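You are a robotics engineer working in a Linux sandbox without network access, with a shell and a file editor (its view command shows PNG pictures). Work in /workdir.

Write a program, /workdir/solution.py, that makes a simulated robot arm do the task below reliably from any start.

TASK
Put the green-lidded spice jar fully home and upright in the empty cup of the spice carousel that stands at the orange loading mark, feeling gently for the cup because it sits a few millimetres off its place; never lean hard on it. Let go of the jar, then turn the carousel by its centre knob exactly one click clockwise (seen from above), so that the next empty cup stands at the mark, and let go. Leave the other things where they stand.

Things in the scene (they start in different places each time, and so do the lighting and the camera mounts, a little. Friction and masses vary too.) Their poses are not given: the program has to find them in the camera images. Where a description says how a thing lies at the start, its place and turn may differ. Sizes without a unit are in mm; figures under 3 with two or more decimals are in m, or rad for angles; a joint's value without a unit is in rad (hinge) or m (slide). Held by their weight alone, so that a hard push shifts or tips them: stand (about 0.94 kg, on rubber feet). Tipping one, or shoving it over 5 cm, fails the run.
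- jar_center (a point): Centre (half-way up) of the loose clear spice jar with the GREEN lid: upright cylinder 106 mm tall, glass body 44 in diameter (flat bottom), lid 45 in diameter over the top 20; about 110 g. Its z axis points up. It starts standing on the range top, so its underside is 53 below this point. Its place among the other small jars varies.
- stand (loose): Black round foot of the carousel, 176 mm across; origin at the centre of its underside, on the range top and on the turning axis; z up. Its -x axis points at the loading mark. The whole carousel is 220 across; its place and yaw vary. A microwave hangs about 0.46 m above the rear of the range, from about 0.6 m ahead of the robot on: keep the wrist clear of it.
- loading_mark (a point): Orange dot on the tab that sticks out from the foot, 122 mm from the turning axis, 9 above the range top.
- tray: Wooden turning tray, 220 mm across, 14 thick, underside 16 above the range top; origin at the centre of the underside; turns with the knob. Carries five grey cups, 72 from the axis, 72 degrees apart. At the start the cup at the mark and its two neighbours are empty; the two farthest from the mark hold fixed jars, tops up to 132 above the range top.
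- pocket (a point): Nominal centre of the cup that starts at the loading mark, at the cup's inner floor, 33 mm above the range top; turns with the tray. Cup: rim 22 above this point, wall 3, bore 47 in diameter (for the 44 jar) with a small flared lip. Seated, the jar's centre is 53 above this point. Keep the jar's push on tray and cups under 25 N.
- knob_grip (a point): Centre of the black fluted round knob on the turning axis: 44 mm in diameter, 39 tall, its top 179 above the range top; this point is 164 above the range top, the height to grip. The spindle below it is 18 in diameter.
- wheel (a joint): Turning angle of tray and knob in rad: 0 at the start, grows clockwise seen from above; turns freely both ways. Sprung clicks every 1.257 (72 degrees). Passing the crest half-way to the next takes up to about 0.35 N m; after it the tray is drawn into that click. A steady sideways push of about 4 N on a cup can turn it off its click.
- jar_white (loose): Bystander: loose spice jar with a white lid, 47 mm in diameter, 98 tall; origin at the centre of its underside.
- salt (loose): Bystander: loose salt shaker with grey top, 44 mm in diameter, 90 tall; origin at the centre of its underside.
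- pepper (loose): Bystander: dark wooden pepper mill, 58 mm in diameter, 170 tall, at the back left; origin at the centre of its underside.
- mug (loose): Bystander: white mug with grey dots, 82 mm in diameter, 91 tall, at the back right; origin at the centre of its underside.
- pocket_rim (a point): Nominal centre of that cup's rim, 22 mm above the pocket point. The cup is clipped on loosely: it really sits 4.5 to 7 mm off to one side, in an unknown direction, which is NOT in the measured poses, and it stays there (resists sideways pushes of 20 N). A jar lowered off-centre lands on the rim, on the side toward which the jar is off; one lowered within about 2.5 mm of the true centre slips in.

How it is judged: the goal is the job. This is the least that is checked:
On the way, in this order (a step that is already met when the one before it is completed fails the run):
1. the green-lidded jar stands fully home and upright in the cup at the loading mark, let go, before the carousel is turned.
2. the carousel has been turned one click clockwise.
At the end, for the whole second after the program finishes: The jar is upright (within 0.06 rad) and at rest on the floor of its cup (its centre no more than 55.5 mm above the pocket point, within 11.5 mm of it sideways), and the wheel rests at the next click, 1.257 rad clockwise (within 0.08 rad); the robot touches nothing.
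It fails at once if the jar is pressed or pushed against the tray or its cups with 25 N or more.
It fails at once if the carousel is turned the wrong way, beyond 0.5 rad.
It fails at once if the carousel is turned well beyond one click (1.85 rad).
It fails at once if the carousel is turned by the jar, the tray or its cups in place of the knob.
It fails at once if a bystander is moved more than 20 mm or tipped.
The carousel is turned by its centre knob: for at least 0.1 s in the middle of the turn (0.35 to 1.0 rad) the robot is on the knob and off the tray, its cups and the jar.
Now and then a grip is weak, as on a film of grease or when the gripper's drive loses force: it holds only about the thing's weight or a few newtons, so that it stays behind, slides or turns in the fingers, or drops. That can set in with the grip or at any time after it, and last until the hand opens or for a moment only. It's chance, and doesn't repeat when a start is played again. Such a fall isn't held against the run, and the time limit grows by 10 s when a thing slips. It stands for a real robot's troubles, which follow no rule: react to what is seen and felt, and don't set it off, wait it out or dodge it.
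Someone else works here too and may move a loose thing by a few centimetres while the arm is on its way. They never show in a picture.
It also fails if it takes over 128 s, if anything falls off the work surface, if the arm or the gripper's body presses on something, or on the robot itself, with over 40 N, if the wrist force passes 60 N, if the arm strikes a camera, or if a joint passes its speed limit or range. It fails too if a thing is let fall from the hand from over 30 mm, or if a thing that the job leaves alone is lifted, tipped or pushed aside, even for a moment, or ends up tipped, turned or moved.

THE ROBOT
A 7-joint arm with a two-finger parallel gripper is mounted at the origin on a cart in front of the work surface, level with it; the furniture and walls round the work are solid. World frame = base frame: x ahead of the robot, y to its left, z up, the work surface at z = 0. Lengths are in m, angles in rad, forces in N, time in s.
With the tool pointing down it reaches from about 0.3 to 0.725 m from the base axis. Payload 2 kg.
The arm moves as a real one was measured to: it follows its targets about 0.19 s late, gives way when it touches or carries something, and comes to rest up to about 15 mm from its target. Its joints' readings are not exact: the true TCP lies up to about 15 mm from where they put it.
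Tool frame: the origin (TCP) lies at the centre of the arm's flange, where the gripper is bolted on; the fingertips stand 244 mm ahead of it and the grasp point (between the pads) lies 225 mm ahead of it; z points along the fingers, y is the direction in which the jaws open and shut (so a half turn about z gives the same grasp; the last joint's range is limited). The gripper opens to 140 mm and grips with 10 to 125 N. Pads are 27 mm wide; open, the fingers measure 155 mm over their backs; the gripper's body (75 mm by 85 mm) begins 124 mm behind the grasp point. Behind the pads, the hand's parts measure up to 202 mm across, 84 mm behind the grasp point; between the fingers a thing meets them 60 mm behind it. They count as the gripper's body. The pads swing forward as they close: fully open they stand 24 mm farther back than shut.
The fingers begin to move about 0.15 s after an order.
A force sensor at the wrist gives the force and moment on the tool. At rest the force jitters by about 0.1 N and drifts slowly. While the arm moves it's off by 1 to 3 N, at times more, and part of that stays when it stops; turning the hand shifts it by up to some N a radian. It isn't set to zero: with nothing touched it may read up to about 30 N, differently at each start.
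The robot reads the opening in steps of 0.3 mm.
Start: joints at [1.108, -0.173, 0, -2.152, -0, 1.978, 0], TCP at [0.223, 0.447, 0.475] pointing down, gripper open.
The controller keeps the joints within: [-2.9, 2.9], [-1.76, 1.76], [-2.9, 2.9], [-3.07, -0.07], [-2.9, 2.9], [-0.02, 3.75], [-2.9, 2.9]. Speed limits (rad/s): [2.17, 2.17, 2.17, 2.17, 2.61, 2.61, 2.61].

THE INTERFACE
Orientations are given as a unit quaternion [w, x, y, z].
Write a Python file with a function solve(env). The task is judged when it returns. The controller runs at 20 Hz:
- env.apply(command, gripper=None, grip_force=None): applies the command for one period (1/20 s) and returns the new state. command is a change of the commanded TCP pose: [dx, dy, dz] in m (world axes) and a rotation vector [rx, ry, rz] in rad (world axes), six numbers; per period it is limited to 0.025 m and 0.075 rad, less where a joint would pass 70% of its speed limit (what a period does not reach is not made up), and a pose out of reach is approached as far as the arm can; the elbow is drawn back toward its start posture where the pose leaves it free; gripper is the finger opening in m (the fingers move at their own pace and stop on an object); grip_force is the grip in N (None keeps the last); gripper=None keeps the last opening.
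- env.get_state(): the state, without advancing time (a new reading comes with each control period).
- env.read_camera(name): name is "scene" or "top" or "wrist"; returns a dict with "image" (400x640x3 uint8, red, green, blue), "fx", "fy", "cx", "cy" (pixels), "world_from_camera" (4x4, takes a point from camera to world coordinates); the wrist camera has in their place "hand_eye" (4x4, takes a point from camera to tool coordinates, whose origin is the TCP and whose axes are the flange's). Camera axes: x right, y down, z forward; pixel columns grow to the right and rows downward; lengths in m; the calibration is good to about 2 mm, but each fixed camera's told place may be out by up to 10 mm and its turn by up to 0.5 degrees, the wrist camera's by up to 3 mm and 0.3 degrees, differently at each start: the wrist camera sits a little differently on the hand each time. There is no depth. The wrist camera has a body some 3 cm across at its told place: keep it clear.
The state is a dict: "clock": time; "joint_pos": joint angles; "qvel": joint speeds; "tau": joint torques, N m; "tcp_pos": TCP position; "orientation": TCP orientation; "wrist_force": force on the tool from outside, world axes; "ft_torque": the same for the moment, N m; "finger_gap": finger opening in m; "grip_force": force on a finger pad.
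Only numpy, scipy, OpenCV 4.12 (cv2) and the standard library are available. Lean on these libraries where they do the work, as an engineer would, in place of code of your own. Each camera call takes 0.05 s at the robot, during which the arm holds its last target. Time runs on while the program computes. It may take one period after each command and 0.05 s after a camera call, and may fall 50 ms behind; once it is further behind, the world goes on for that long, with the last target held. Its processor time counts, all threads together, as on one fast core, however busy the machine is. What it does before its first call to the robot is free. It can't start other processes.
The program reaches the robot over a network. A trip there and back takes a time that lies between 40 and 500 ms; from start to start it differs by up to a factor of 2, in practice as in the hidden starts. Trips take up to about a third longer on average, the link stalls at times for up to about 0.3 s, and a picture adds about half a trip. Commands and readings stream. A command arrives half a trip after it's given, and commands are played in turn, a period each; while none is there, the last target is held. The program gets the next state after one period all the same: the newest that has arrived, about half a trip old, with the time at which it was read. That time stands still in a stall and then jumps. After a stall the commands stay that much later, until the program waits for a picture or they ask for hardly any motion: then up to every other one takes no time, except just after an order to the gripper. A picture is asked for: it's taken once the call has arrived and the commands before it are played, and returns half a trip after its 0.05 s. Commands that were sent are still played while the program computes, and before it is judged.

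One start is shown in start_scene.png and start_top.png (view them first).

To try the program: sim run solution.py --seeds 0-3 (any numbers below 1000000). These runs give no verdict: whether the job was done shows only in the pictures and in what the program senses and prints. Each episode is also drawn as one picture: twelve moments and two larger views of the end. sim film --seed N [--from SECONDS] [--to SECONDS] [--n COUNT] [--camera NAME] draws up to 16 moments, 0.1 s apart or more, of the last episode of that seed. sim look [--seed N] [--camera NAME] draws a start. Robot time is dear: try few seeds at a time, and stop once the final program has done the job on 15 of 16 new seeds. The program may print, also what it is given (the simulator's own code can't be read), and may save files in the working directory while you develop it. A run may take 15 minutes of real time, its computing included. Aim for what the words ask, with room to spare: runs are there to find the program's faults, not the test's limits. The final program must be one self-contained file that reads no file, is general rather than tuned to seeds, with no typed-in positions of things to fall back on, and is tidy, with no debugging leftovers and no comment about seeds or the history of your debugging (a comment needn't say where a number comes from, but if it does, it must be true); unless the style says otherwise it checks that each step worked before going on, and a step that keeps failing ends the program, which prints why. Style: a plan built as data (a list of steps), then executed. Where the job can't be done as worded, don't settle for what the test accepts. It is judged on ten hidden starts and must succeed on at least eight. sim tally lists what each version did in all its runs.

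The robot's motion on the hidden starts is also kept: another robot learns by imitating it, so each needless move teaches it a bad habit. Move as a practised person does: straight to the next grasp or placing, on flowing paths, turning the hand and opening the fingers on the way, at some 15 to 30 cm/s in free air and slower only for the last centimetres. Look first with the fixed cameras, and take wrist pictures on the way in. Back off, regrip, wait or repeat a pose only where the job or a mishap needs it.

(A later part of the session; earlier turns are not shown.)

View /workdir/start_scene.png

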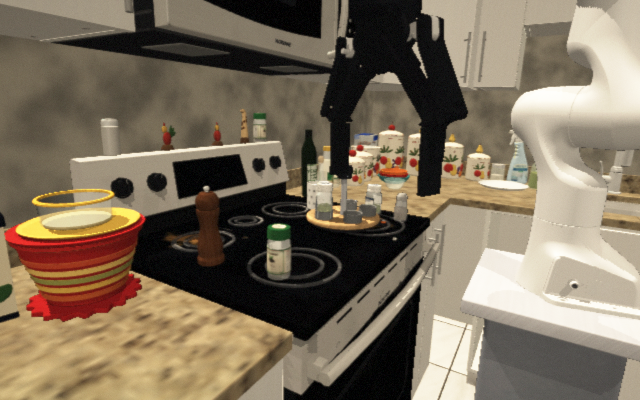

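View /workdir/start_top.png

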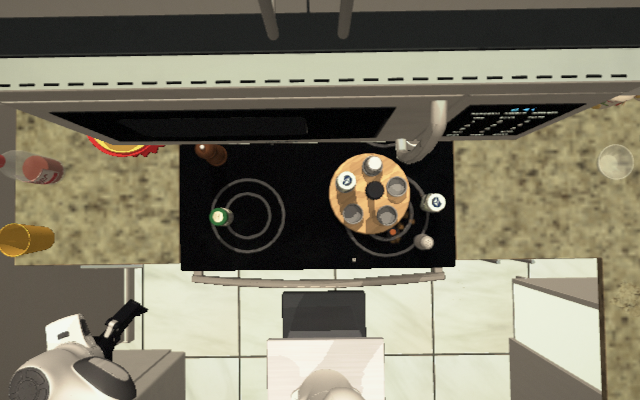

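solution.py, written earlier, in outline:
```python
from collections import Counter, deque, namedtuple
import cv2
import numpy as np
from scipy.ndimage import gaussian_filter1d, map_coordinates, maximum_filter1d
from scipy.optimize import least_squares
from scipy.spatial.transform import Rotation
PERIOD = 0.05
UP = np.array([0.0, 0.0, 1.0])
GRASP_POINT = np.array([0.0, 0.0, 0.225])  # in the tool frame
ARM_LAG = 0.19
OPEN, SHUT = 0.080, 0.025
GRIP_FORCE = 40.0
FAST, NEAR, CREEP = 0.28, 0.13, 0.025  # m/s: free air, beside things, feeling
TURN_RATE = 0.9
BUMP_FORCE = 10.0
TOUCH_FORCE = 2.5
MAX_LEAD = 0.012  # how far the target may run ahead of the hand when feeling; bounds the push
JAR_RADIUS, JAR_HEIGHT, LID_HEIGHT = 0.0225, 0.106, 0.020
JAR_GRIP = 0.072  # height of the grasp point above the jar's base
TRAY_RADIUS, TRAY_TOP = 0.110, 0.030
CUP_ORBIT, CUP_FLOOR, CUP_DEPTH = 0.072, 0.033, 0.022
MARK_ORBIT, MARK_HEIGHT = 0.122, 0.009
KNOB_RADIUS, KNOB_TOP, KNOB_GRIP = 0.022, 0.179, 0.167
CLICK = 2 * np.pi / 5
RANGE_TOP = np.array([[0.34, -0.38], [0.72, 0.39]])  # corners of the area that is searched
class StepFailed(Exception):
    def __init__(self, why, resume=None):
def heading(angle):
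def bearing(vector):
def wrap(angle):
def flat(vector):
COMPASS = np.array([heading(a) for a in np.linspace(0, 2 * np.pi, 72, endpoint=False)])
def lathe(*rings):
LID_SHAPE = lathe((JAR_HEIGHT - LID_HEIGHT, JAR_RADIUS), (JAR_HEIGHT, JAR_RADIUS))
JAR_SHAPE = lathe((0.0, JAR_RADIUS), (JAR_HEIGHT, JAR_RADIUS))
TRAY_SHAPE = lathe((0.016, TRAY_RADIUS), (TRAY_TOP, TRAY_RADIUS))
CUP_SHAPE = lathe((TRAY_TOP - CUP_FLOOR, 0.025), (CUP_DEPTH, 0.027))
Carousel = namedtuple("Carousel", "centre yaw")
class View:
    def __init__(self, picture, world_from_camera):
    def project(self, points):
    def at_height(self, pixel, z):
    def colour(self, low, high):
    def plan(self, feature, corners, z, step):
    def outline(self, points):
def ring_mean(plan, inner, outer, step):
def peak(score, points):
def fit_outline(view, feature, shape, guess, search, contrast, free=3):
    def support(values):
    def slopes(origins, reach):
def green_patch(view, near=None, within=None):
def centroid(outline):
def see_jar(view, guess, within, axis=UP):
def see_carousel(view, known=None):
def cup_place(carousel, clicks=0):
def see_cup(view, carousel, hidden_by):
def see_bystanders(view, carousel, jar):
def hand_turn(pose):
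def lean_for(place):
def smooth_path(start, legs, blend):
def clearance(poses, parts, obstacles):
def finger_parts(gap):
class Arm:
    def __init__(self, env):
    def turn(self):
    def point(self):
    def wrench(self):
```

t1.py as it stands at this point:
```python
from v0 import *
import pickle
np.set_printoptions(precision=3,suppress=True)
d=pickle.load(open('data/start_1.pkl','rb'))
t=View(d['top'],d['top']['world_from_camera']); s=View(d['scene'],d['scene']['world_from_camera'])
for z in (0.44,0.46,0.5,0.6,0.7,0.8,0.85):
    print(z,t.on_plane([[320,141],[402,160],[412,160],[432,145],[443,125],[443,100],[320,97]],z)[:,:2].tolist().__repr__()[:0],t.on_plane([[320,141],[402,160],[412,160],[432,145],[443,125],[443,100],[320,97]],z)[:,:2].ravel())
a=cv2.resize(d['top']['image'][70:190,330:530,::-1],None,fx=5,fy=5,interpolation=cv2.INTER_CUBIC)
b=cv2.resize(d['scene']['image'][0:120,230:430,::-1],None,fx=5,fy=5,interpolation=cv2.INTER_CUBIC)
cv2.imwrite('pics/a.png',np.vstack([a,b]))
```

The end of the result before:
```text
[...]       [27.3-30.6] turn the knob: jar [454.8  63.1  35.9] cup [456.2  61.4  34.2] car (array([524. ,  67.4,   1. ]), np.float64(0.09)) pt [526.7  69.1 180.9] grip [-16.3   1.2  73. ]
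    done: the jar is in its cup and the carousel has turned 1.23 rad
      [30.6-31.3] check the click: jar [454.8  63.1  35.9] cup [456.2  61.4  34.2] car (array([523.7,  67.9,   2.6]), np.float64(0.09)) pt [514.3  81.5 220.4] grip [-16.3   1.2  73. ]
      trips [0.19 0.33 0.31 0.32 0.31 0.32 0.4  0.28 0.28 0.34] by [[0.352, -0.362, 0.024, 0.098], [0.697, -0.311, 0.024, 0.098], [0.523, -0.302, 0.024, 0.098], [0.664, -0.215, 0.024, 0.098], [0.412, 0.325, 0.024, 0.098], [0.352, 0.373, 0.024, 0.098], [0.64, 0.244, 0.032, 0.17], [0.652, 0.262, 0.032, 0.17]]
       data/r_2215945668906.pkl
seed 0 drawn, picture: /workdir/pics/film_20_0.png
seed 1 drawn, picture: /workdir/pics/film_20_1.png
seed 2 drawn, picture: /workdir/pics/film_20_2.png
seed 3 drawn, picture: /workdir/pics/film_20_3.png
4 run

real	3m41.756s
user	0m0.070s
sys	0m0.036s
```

```bash
cd /workdir; cat > an.py <<'E'
from solution import *
import pickle,sys
np.set_printoptions(precision=2,suppress=True,linewidth=220)
def load(n): return pickle.load(open(n,'rb'))
def show(R,a,b,k=2):
    pi={i:n for n,i,_,_ in R['pics']}; mk={i:n for n,i,_ in R['marks']}
    for i in range(a,min(b,len(R['log']))):
        if i in mk: print('--',mk[i])
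        if i in pi: print('   pic')
        if i%k: continue
        s=R['log'][i][2];p=R['poses'][i];Rm=Rotation.from_quat(s['orientation'],scalar_first=True);g=s['tcp_pos']+Rm.apply(GRASP_POINT)
        print(i,round(s['clock'],2),(p[:3]*1e3).round(1),p[3:],(g*1e3).round(1),((Rm*hand_turn(p).inv()).as_rotvec()*1e3).round(),s['wrist_force'].round(1),s['ft_torque'],round(s['finger_gap']*1e3,1),round(s['grip_force']))
def view(R,k):
    n,i,s,d=R['pics'][k]
    if n!='wrist': return View(d,d['world_from_camera'])
    T=np.eye(4);T[:3,:3]=Rotation.from_quat(s['orientation'],scalar_first=True).as_matrix();T[:3,3]=s['tcp_pos']
    return View(d,T@d['hand_eye'])
def mont(R,out='pics/a.png',ks=None):
    ims=[cv2.putText(np.ascontiguousarray(d['image'][...,::-1]),f"{k} {s['clock']:.1f}",(5,20),0,.7,(0,255,255),2) for k,(n,i,s,d) in enumerate(R['pics']) if ks is None or k in ks]
    while len(ims)%3: ims.append(ims[0]*0)
    cv2.imwrite(out,np.vstack([np.hstack(ims[i:i+3]) for i in range(0,len(ims),3)]))
if __name__=='__main__':
    R=load(sys.argv[1]);print(R['marks']);show(R,*map(int,sys.argv[2:]));mont(R)
E
python3 an.py data/r_2175585037164.pkl 95 420 3
```

View /workdir/pics/a.png

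View /workdir/pics/film_20_1.png

```text
[('survey the range', 0, 0.0), ('reach for the jar', 0, 0.2833), ('grasp the jar', 68, 4.0917), ('carry the jar', 99, 5.9917), ('aim at the cup', 137, 7.9167), ('seat the jar', 156, 9.2667), ('seat the jar', 219, 13.1833), ('take the knob', 301, 18.0417), ('turn the knob', 356, 21.3), ('check the click', 421, 24.5417)]
96 5.54 [ 577.9 -211.6   77.2] [-0.2   0.27] [ 573.7 -210.4   75.6] [-3. 17. -3.] [ -2.2  -5.6 -20.5] [0.48 0.5  0.  ] 79.9 0
-- carry the jar
   pic
99 6.03 [ 577.9 -211.6   77.4] [-0.2   0.27] [ 575.2 -210.4   75.4] [ 3. 11. -5.] [ -2.1  -5.1 -18.6] [0.45 0.56 0.01] 43.9 40
102 6.22 [ 577.9 -211.6   84.5] [-0.2   0.27] [ 575.3 -210.5   75.4] [ 4. 11. -6.] [ -1.8  -5.4 -18.9] [0.39 0.58 0.  ] 43.9 40
105 6.37 [ 577.9 -211.6  109.8] [-0.2   0.27] [ 575.4 -210.5   75.4] [ 4. 11. -6.] [ -1.8  -5.4 -19.2] [ 0.34  0.56 -0.01] 43.9 40
108 6.48 [ 575.6 -209.3  143.3] [-0.2   0.27] [ 575.6 -210.3   75.5] [ 5. 10. -6.] [ -1.7  -5.4 -20.3] [0.42 0.57 0.  ] 43.9 40
111 6.67 [ 562.4 -195.8  162.2] [-0.2   0.27] [ 578.6 -211.3   80.1] [ 0.  3. -0.] [ -2.4  -6.3 -23.8] [0.48 0.67 0.02] 43.9 40
114 6.82 [ 538.2 -171.1  165.4] [-0.2   0.27] [ 582.5 -212.5  100.6] [-4. -1.  8.] [  1.4  -5.  -21.8] [0.45 0.64 0.01] 43.9 40
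117 6.96 [ 511.7 -144.2  165.4] [-0.2   0.27] [ 583.2 -209.8  132. ] [-3. -6. 10.] [ -0.7  -6.  -20.6] [ 0.37  0.54 -0.01] 43.9 40
120 7.12 [ 485.2 -117.2  165.4] [-0.2   0.27] [ 575.2 -197.   158.4] [ -2. -13.   9.] [  1.4  -6.1 -18.9] [ 0.31  0.42 -0.04] 43.9 40
123 7.27 [458.7 -90.3 165.4] [-0.2   0.27] [ 553.8 -171.9  162.5] [ 2. -7. 10.] [ -0.9  -7.6 -18.6] [0.41 0.54 0.01] 43.9 40
126 7.41 [433.  -63.  165.4] [-0.2   0.27] [ 526.2 -143.2  158.7] [ 9.  9. 12.] [ -1.6  -7.1 -22.2] [0.47 0.61 0.02] 43.9 40
129 7.54 [416.5 -34.  165.4] [-0.2   0.27] [ 501.  -117.1  157.1] [13. 16. 13.] [ -1.5  -5.1 -21.4] [0.47 0.59 0.01] 43.9 40
132 7.72 [413.9 -11.6 165.4] [-0.2   0.27] [470.4 -85.4 157.8] [13. 14. 13.] [ -1.7  -6.1 -22.7] [0.46 0.6  0.01] 43.9 40
135 7.87 [414.8  -4.9 165.4] [-0.2   0.27] [445.8 -58.3 158.4] [ 9. 11. 15.] [ -4.   -6.3 -21.5] [0.45 0.67 0.02] 43.9 40
-- aim at the cup
138 8.0 [414.8  -4.7 165.4] [-0.2   0.27] [429.9 -33.7 159.5] [ 2.  8. 17.] [ -2.4  -4.9 -20.1] [0.57 0.73 0.04] 43.9 40
   pic
141 8.55 [415.   -4.5 165.4] [-0.2   0.27] [421.5  -6.8 162.1] [-6. -4. 16.] [ -1.3  -5.8 -21.6] [0.49 0.61 0.  ] 43.9 40
144 8.71 [419.4   1.5 164.3] [-0.2   0.27] [421.5  -6.8 162.1] [-6. -4. 16.] [ -1.4  -5.8 -21.7] [0.51 0.63 0.02] 43.9 40
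147 8.85 [429.9  15.7 160.6] [-0.2   0.27] [421.5  -6.8 162.1] [-6. -4. 16.] [ -1.4  -5.6 -21.6] [0.51 0.63 0.01] 43.9 40
150 8.99 [440.4  29.9 153.2] [-0.2   0.27] [421.5  -6.8 162.1] [-6. -4. 15.] [ -1.7  -6.  -21.4] [0.47 0.62 0.01] 43.9 40
153 9.16 [446.7  38.4 147.7] [-0.2   0.27] [421.5  -1.7 161.2] [-7. -3. 11.] [ -1.6  -7.5 -22.2] [ 0.4   0.66 -0.03] 43.9 40
-- seat the jar
156 9.32 [447.3  39.3 147.2] [-0.2   0.27] [425.3  12.4 158.3] [-9.  2. 10.] [ -1.9  -6.  -21.1] [0.51 0.64 0.01] 43.9 40
159 9.47 [447.3  39.3 147.2] [-0.2   0.27] [433.2  26.8 152.8] [-6.  3. 10.] [ -0.6  -4.9 -21.4] [0.59 0.56 0.04] 43.9 40
   pic
162 9.97 [453.3  40.1 143.4] [-0.2   0.27] [441.1  36.5 143.3] [ 2. 16.  7.] [ -1.3  -6.  -21.4] [0.5  0.55 0.01] 43.9 40
165 10.14 [457.9  40.4 139.7] [-0.2   0.27] [441.2  36.5 143.4] [ 2. 16.  7.] [ -1.6  -5.6 -21.7] [0.5  0.58 0.01] 43.9 40
168 10.25 [460.5  40.7 137.2] [-0.2   0.27] [442.   36.5 143.4] [ 1. 14.  7.] [ -1.7  -6.5 -21.4] [0.49 0.59 0.01] 43.9 40
171 10.41 [462.7  41.1 137.2] [-0.2   0.27] [446.   37.  141.9] [-1. 10.  7.] [ -1.8  -5.8 -21.1] [0.49 0.58 0.01] 43.9 40
174 10.57 [463.7  41.2 137.2] [-0.2   0.27] [450.2  37.8 138. ] [-1. 11.  7.] [ -1.4  -5.6 -21.9] [0.51 0.56 0.02] 43.9 40
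177 10.74 [464.1  41.1 137.2] [-0.2   0.27] [453.3  38.  134.5] [-1. 14.  7.] [ -1.   -5.3 -21.8] [0.5  0.56 0.02] 43.9 40
180 10.89 [464.3  41.1 137.2] [-0.2   0.27] [455.5  38.3 134.1] [-0. 15.  7.] [ -1.5  -5.9 -21. ] [0.5  0.57 0.01] 43.9 40
183 11.03 [464.1  41.1 133.4] [-0.2   0.27] [456.8  38.5 134.3] [-0. 15.  7.] [ -1.3  -6.  -21.1] [0.51 0.56 0.02] 43.9 40
186 11.19 [463.7  41.  129.7] [-0.2   0.27] [457.4  38.5 134.4] [-0. 15.  7.] [ -1.2  -6.  -21.3] [0.5  0.56 0.02] 43.9 40
189 11.34 [463.4  40.9 126.3] [-0.2   0.27] [457.7  38.5 133.9] [-0. 15.  7.] [ -1.6  -5.9 -21.4] [0.52 0.57 0.02] 43.9 40
192 11.47 [462.9  40.8 124.8] [-0.2   0.27] [458.4  38.6 132.2] [-1. 14.  7.] [ -1.7  -6.  -21. ] [0.5  0.57 0.02] 43.9 40
195 11.64 [462.   40.7 122.3] [-0.2   0.27] [460.7  38.7 130.5] [-0. 10.  7.] [ -1.7  -5.3 -19.5] [0.49 0.47 0.02] 43.9 40
198 11.79 [461.3  40.6 122.3] [-0.2   0.27] [461.9  38.7 130.4] [-1.  6.  7.] [ -1.8  -5.6 -17.3] [0.46 0.51 0.01] 43.9 40
201 11.92 [461.3  40.6 122.3] [-0.2   0.27] [462.5  38.7 130.3] [-1.  5.  7.] [ -2.   -5.5 -16.6] [0.45 0.51 0.01] 43.9 40
204 12.08 [461.3  40.6 122.3] [-0.2   0.27] [463.2  38.7 130.3] [-1.  2.  7.] [ -1.9  -5.7 -16.3] [0.46 0.51 0.02] 43.9 40
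207 12.23 [461.3  40.6 122.3] [-0.2   0.27] [463.2  38.7 130.3] [-1.  2.  7.] [ -1.8  -5.8 -16.4] [0.45 0.51 0.01] 43.9 40
210 12.38 [461.3  40.6 122.3] [-0.2   0.27] [463.2  38.7 130.3] [-1.  2.  7.] [ -2.   -5.8 -16.6] [0.46 0.53 0.01] 43.9 40
   pic
213 12.9 [463.7  40.9 128.9] [-0.2   0.27] [463.2  38.8 130.3] [-1.  2.  7.] [ -1.9  -5.7 -16.6] [0.43 0.53 0.01] 43.9 40
216 13.07 [469.2  41.5 143.9] [-0.2   0.27] [463.2  38.8 130.3] [-1.  2.  7.] [ -1.8  -6.  -16.3] [0.43 0.53 0.01] 43.9 40
-- seat the jar
219 13.23 [470.1  41.6 146.4] [-0.2   0.27] [463.3  38.8 130.4] [-0.  2.  7.] [ -2.   -5.9 -17.6] [ 0.33  0.56 -0.02] 43.9 40
222 13.36 [470.1  41.6 146.4] [-0.2   0.27] [464.9  39.3 131.9] [ 2. -1.  7.] [ -1.6  -5.7 -22.4] [0.48 0.71 0.01] 43.9 40
   pic
225 13.88 [464.1  39.3 142.6] [-0.2   0.27] [472.7  41.3 141.1] [  5. -10.   7.] [ -1.   -5.4 -21.8] [0.49 0.64 0.01] 43.9 40
228 14.06 [459.1  38.2 139.3] [-0.2   0.27] [472.7  41.3 141.1] [  6. -10.   7.] [ -0.9  -5.7 -21.7] [0.5  0.63 0.03] 43.9 40
231 14.21 [456.3  37.5 139.3] [-0.2   0.27] [472.4  40.9 140.9] [ 6. -9.  6.] [ -1.1  -5.5 -21.5] [0.49 0.61 0.02] 43.9 40
234 14.36 [453.4  36.8 139.3] [-0.2   0.27] [469.7  39.7 138.2] [ 7. -4.  4.] [ -1.   -6.  -21.2] [0.49 0.58 0.01] 43.9 40
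237 14.49 [451.6  36.4 139.3] [-0.2   0.27] [465.5  38.7 134.4] [7. 4. 2.] [ -0.9  -5.8 -21.6] [0.48 0.62 0.02] 43.9 40
240 14.66 [451.1  36.2 139.3] [-0.2   0.27] [462.1  38.1 132.6] [7. 8. 1.] [ -0.9  -4.8 -21. ] [0.5  0.59 0.02] 43.9 40
243 14.8 [450.8  35.9 139.3] [-0.2   0.27] [460.1  37.7 132.9] [7. 7. 1.] [ -1.7  -5.5 -21.6] [0.49 0.59 0.  ] 43.9 40
246 14.96 [450.6  35.8 139.3] [-0.2   0.27] [458.4  37.3 133.4] [7. 5. 1.] [ -1.9  -5.8 -21.4] [0.48 0.6  0.02] 43.9 40
249 15.08 [450.6  35.7 135.5] [-0.2   0.27] [457.6  37.1 133.7] [7. 4. 1.] [ -1.9  -5.3 -21.3] [0.48 0.59 0.01] 43.9 40
252 15.24 [450.8  35.6 131.8] [-0.2   0.27] [457.1  36.8 133.7] [7. 4. 1.] [ -1.8  -5.3 -21.3] [ 0.48  0.59 -0.  ] 43.9 40
255 15.41 [450.9  35.7 128. ] [-0.2   0.27] [456.5  36.4 133.2] [7. 5. 1.] [ -1.1  -5.5 -20.8] [0.5  0.57 0.02] 43.9 40
258 15.56 [451.6  35.9 125.2] [-0.2   0.27] [454.4  35.8 131.2] [5. 9. 2.] [ -1.9  -5.4 -21. ] [0.48 0.57 0.01] 43.9 40
261 15.7 [453.3  36.4 123.1] [-0.2   0.27] [452.   35.2 129. ] [ 3. 14.  3.] [ -1.2  -4.8 -20.3] [0.8  0.47 0.08] 43.9 40
264 15.83 [453.3  36.4 121.4] [-0.2   0.27] [451.1  35.2 128. ] [ 2. 15.  5.] [ -1.3  -4.9 -20.6] [0.67 0.42 0.06] 43.9 40
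267 15.99 [453.3  36.4 120.5] [-0.2   0.27] [451.3  35.4 126.9] [ 2. 13.  6.] [ -1.7  -5.  -20.7] [0.8  0.54 0.07] 43.9 40
270 16.14 [453.3  36.4 118.6] [-0.2   0.27] [451.3  35.7 124.3] [ 2. 14.  7.] [ -2.   -4.6 -21. ] [0.8  0.56 0.08] 43.9 40
273 16.31 [453.3  36.4 115.4] [-0.2   0.27] [451.4  35.9 121.6] [ 2. 16.  7.] [ -1.1  -4.6 -20.7] [0.83 0.56 0.07] 43.9 40
276 16.45 [453.3  36.4 113.9] [-0.2   0.27] [451.5  36.1 120.3] [ 2. 17.  7.] [ -1.4  -4.7 -21.3] [0.85 0.6  0.07] 43.9 40
279 16.6 [453.3  36.4 112.6] [-0.2   0.27] [451.5  36.2 118.6] [ 1. 16.  7.] [ -1.7  -4.8 -20.8] [0.87 0.62 0.08] 43.9 40
282 16.77 [453.3  36.4 110.1] [-0.2   0.27] [451.4  36.5 115.7] [ 2. 16.  7.] [ -1.8  -5.1 -21.2] [0.85 0.57 0.08] 43.9 40
285 16.79 [453.3  36.4 108.5] [-0.2   0.27] [451.4  36.5 115.4] [ 2. 16.  7.] [ -1.6  -5.2 -21.4] [0.85 0.56 0.08] 43.9 40
288 17.06 [453.3  36.4 106.3] [-0.2   0.27] [451.5  36.8 112.5] [ 1. 16.  7.] [ -1.3  -4.6 -21.1] [0.9  0.61 0.09] 43.9 40
291 17.19 [453.3  36.4 104.8] [-0.2   0.27] [451.6  36.9 111.2] [ 1. 16.  7.] [ -2.   -4.9 -21.1] [0.9  0.6  0.08] 43.9 40
294 17.36 [453.3  36.4 103.3] [-0.2   0.27] [451.6  37.1 109.4] [ 1. 16.  7.] [ -1.8  -4.2 -20.9] [0.88 0.59 0.07] 43.9 40
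297 17.51 [453.3  36.4 102.2] [-0.2   0.27] [451.9  37.3 108.2] [ 1. 15.  7.] [ -3.7  -4.1 -17. ] [1.04 1.14 0.08] 43.9 40
300 17.67 [453.3  36.4 102.2] [-0.2   0.27] [451.9  37.3 108.2] [ 1. 14.  7.] [ -4.   -4.2 -17.1] [1.07 1.15 0.09] 43.9 40
-- take the knob
   pic
303 18.17 [453.3  36.4 102.2] [-0.2   0.27] [451.9  37.5 108.1] [ 0. 13.  6.] [ -4.8  -3.9 -15.1] [1.11 1.35 0.08] 43.9 40
306 18.32 [453.3  36.4 104.2] [-0.2   0.27] [452.   37.5 108.1] [ 0. 13.  6.] [ -4.9  -3.9 -14.9] [1.11 1.34 0.07] 43.9 40
309 18.49 [453.3  36.4 122.2] [-0.2   0.27] [452.4  37.1 107.2] [-0. 11.  7.] [ -1.4  -5.4 -20.3] [0.49 0.47 0.02] 66.4 0
312 18.64 [453.3  36.4 151.2] [-0.2   0.27] [452.4  36.1 105. ] [ 0. 12.  7.] [ -1.3  -5.3 -20.2] [0.49 0.48 0.01] 79.9 0
315 18.78 [454.5  33.7 175.6] [-0.17  0.26] [452.9  35.6 105.6] [ -0.   7. -21.] [ -1.2  -5.  -21. ] [0.48 0.58 0.01] 79.9 0
318 18.94 [459.5  22.4 184.3] [-0.07  0.24] [456.9  34.6 118.2] [  -5.  -20. -132.] [ -1.3  -4.7 -21.8] [0.49 0.54 0.01] 79.9 0
321 18.97 [465.8   8.5 188.2] [0.07 0.22] [457.4  34.3 121.9] [  -6.  -45. -265.] [ -1.3  -4.7 -22.3] [0.5  0.54 0.01] 79.9 0
324 19.24 [472.7  -4.3 191.5] [0.19 0.2 ] [463.5  27.7 172.6] [ -13.  -76. -346.] [ -2.   -6.9 -17.9] [0.52 0.46 0.04] 79.9 0
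327 19.37 [486.1  -7.4 190.9] [0.25 0.19] [465.2  21.6 182.6] [  -8.  -89. -371.] [ -1.4  -5.1 -19.5] [ 0.48  0.5  -0.01] 79.9 0
330 19.53 [504.2  -3.1 187.2] [0.25 0.19] [464.5  11.4 185.2] [ -10.  -70. -271.] [ -1.4  -5.4 -20.6] [0.47 0.6  0.01] 79.9 0
333 19.69 [516.3  -0.  181.3] [0.25 0.19] [467.5  -3.9 190.2] [ -10.  -47. -147.] [ -2.   -7.1 -20.8] [ 0.31  0.58 -0.  ] 79.9 0
336 19.83 [518.    0.4 172.7] [0.25 0.19] [476.  -13.8 194.4] [ -9. -36. -62.] [ -1.5  -7.7 -19.8] [ 0.18  0.57 -0.04] 79.9 0
339 19.98 [518.    0.4 168.6] [0.25 0.19] [489.7 -13.6 194.3] [ -9. -33. -27.] [ -1.5  -6.8 -19.8] [ 0.25  0.53 -0.02] 79.9 0
342 20.14 [518.    0.4 168.5] [0.25 0.19] [504.7  -7.5 188.3] [-10. -19. -13.] [  0.1  -4.9 -19.7] [ 0.31  0.42 -0.02] 79.9 0
345 20.28 [518.    0.4 168.5] [0.25 0.19] [510.7  -4.5 179.3] [-11.  -2.  -9.] [ -0.5  -5.5 -20.8] [ 0.31  0.42 -0.03] 79.9 0
   pic
348 20.95 [520.9  -0.2 168. ] [0.25 0.19] [513.1  -1.9 167.4] [-11.  10.  -5.] [ -1.   -5.8 -20.2] [ 0.28  0.45 -0.02] 79.9 0
351 21.1 [522.4  -0.5 167.8] [0.25 0.19] [513.1  -2.  167.4] [-11.  10.  -5.] [ -0.9  -5.4 -20.2] [ 0.28  0.45 -0.02] 79.9 0
354 21.25 [522.4  -0.5 167.8] [0.25 0.19] [513.5  -1.9 167.8] [-10.   9.  -5.] [ -1.5  -5.3 -20.6] [ 0.28  0.46 -0.03] 59.7 0
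-- turn the knob
357 21.41 [522.4  -0.5 167.8] [0.25 0.19] [514.3  -1.4 168.6] [-8.  9. -1.] [ -7.1  -5.1 -16.6] [0.39 2.21 0.09] 42.0 40
360 21.55 [522.2  -0.6 167.7] [0.2  0.19] [514.3  -1.4 168.6] [-9.  9. 44.] [ -6.9  -5.2 -17.4] [0.36 2.25 0.07] 42.0 40
363 21.69 [521.8  -0.7 167.4] [0.09 0.19] [514.3  -1.4 168.6] [ -9.   9. 154.] [ -7.   -5.2 -17.5] [0.38 2.28 0.1 ] 42.0 40
366 21.83 [521.2  -0.9 167.1] [-0.04  0.19] [514.3  -1.4 168.6] [ -8.  10. 286.] [ -6.7  -5.3 -17.8] [0.51 2.29 0.15] 42.0 40
369 21.99 [520.7  -1.2 166.7] [-0.18  0.19] [514.3  -1.4 168.6] [ -1.  11. 373.] [ -5.9  -7.5 -18.1] [-0.69  1.95  0.14] 42.0 40
372 22.11 [520.2  -1.4 166.4] [-0.31  0.19] [514.3  -1.5 168.6] [  3.  13. 433.] [ -5.5  -6.7 -17.8] [-0.67  1.59  0.24] 42.0 40
375 22.29 [519.7  -1.6 166.1] [-0.45  0.19] [514.4  -1.4 168.7] [  3.  14. 419.] [ -5.5  -7.2 -18.1] [-0.34  1.4   0.29] 42.0 40
378 22.45 [519.1  -1.8 165.7] [-0.58  0.19] [514.5  -1.4 168.8] [  4.  10. 413.] [ -7.5  -7.6 -17.2] [-0.08  1.81  0.24] 42.0 40
381 22.59 [518.6  -2.  165.4] [-0.72  0.19] [514.5  -1.4 168.8] [  5.   4. 418.] [ -5.9  -8.3 -16.7] [-0.03  1.62  0.1 ] 42.0 40
384 22.74 [518.1  -2.2 165.1] [-0.85  0.19] [514.3  -1.5 168.9] [  5.  -5. 413.] [ -4.6  -7.3 -16.4] [-0.07  1.1  -0.06] 42.0 40
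387 22.89 [517.6  -2.4 164.8] [-0.97  0.19] [514.2  -1.7 168.9] [  6. -10. 394.] [ -4.7  -7.1 -16.5] [-0.03  0.9  -0.21] 42.0 40
390 23.05 [517.4  -2.5 164.6] [-1.04  0.19] [514.1  -1.9 168.8] [  8. -11. 309.] [ -4.3  -6.4 -17.8] [ 0.06  0.74 -0.27] 42.0 40
393 23.19 [517.3  -2.5 164.6] [-1.05  0.19] [514.1  -2.  168.8] [ 10. -12. 192.] [ -2.9  -6.8 -16.7] [ 0.13  0.62 -0.22] 42.0 40
396 23.32 [517.3  -2.5 164.6] [-1.05  0.19] [514.1  -2.1 168.8] [ 11. -12. 101.] [ -4.4  -6.3 -16.2] [ 0.15  0.65 -0.16] 42.0 40
399 23.48 [517.3  -2.5 164.6] [-1.05  0.19] [514.1  -2.3 168.7] [ 12. -11.  35.] [ -5.1  -6.  -15.9] [ 0.29  0.77 -0.09] 42.0 40
402 23.62 [517.3  -2.5 164.6] [-1.05  0.19] [514.1  -2.3 168.7] [ 13. -11.  18.] [ -5.   -5.4 -15.9] [ 0.4   0.79 -0.06] 42.0 40
405 23.79 [517.3  -2.5 165.9] [-1.05  0.19] [514.   -2.4 168.7] [ 13. -11.  14.] [ -5.2  -5.3 -15.6] [ 0.4   0.78 -0.04] 42.0 40
408 23.95 [517.3  -2.4 177.8] [-1.05  0.19] [513.8  -2.3 166.7] [13. -8. 12.] [ -2.4  -5.7 -19.7] [0.54 0.02 0.06] 64.5 0
411 24.1 [515.5   0.7 195.5] [-1.05  0.19] [514.2  -2.2 163.9] [13. -3. 11.] [ -1.6  -5.4 -20.2] [ 0.55 -0.01  0.06] 79.9 0
414 24.24 [509.6  10.8 210. ] [-1.05  0.19] [515.9  -2.1 164.8] [14. -5. 11.] [ -1.9  -5.2 -20.1] [0.57 0.   0.07] 79.9 0
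417 24.4 [505.3  18.3 218.6] [-1.05  0.19] [519.4  -2.3 173.1] [11. -6.  9.] [ -1.9  -6.  -20.9] [ 0.55 -0.03  0.06] 79.9 0
```

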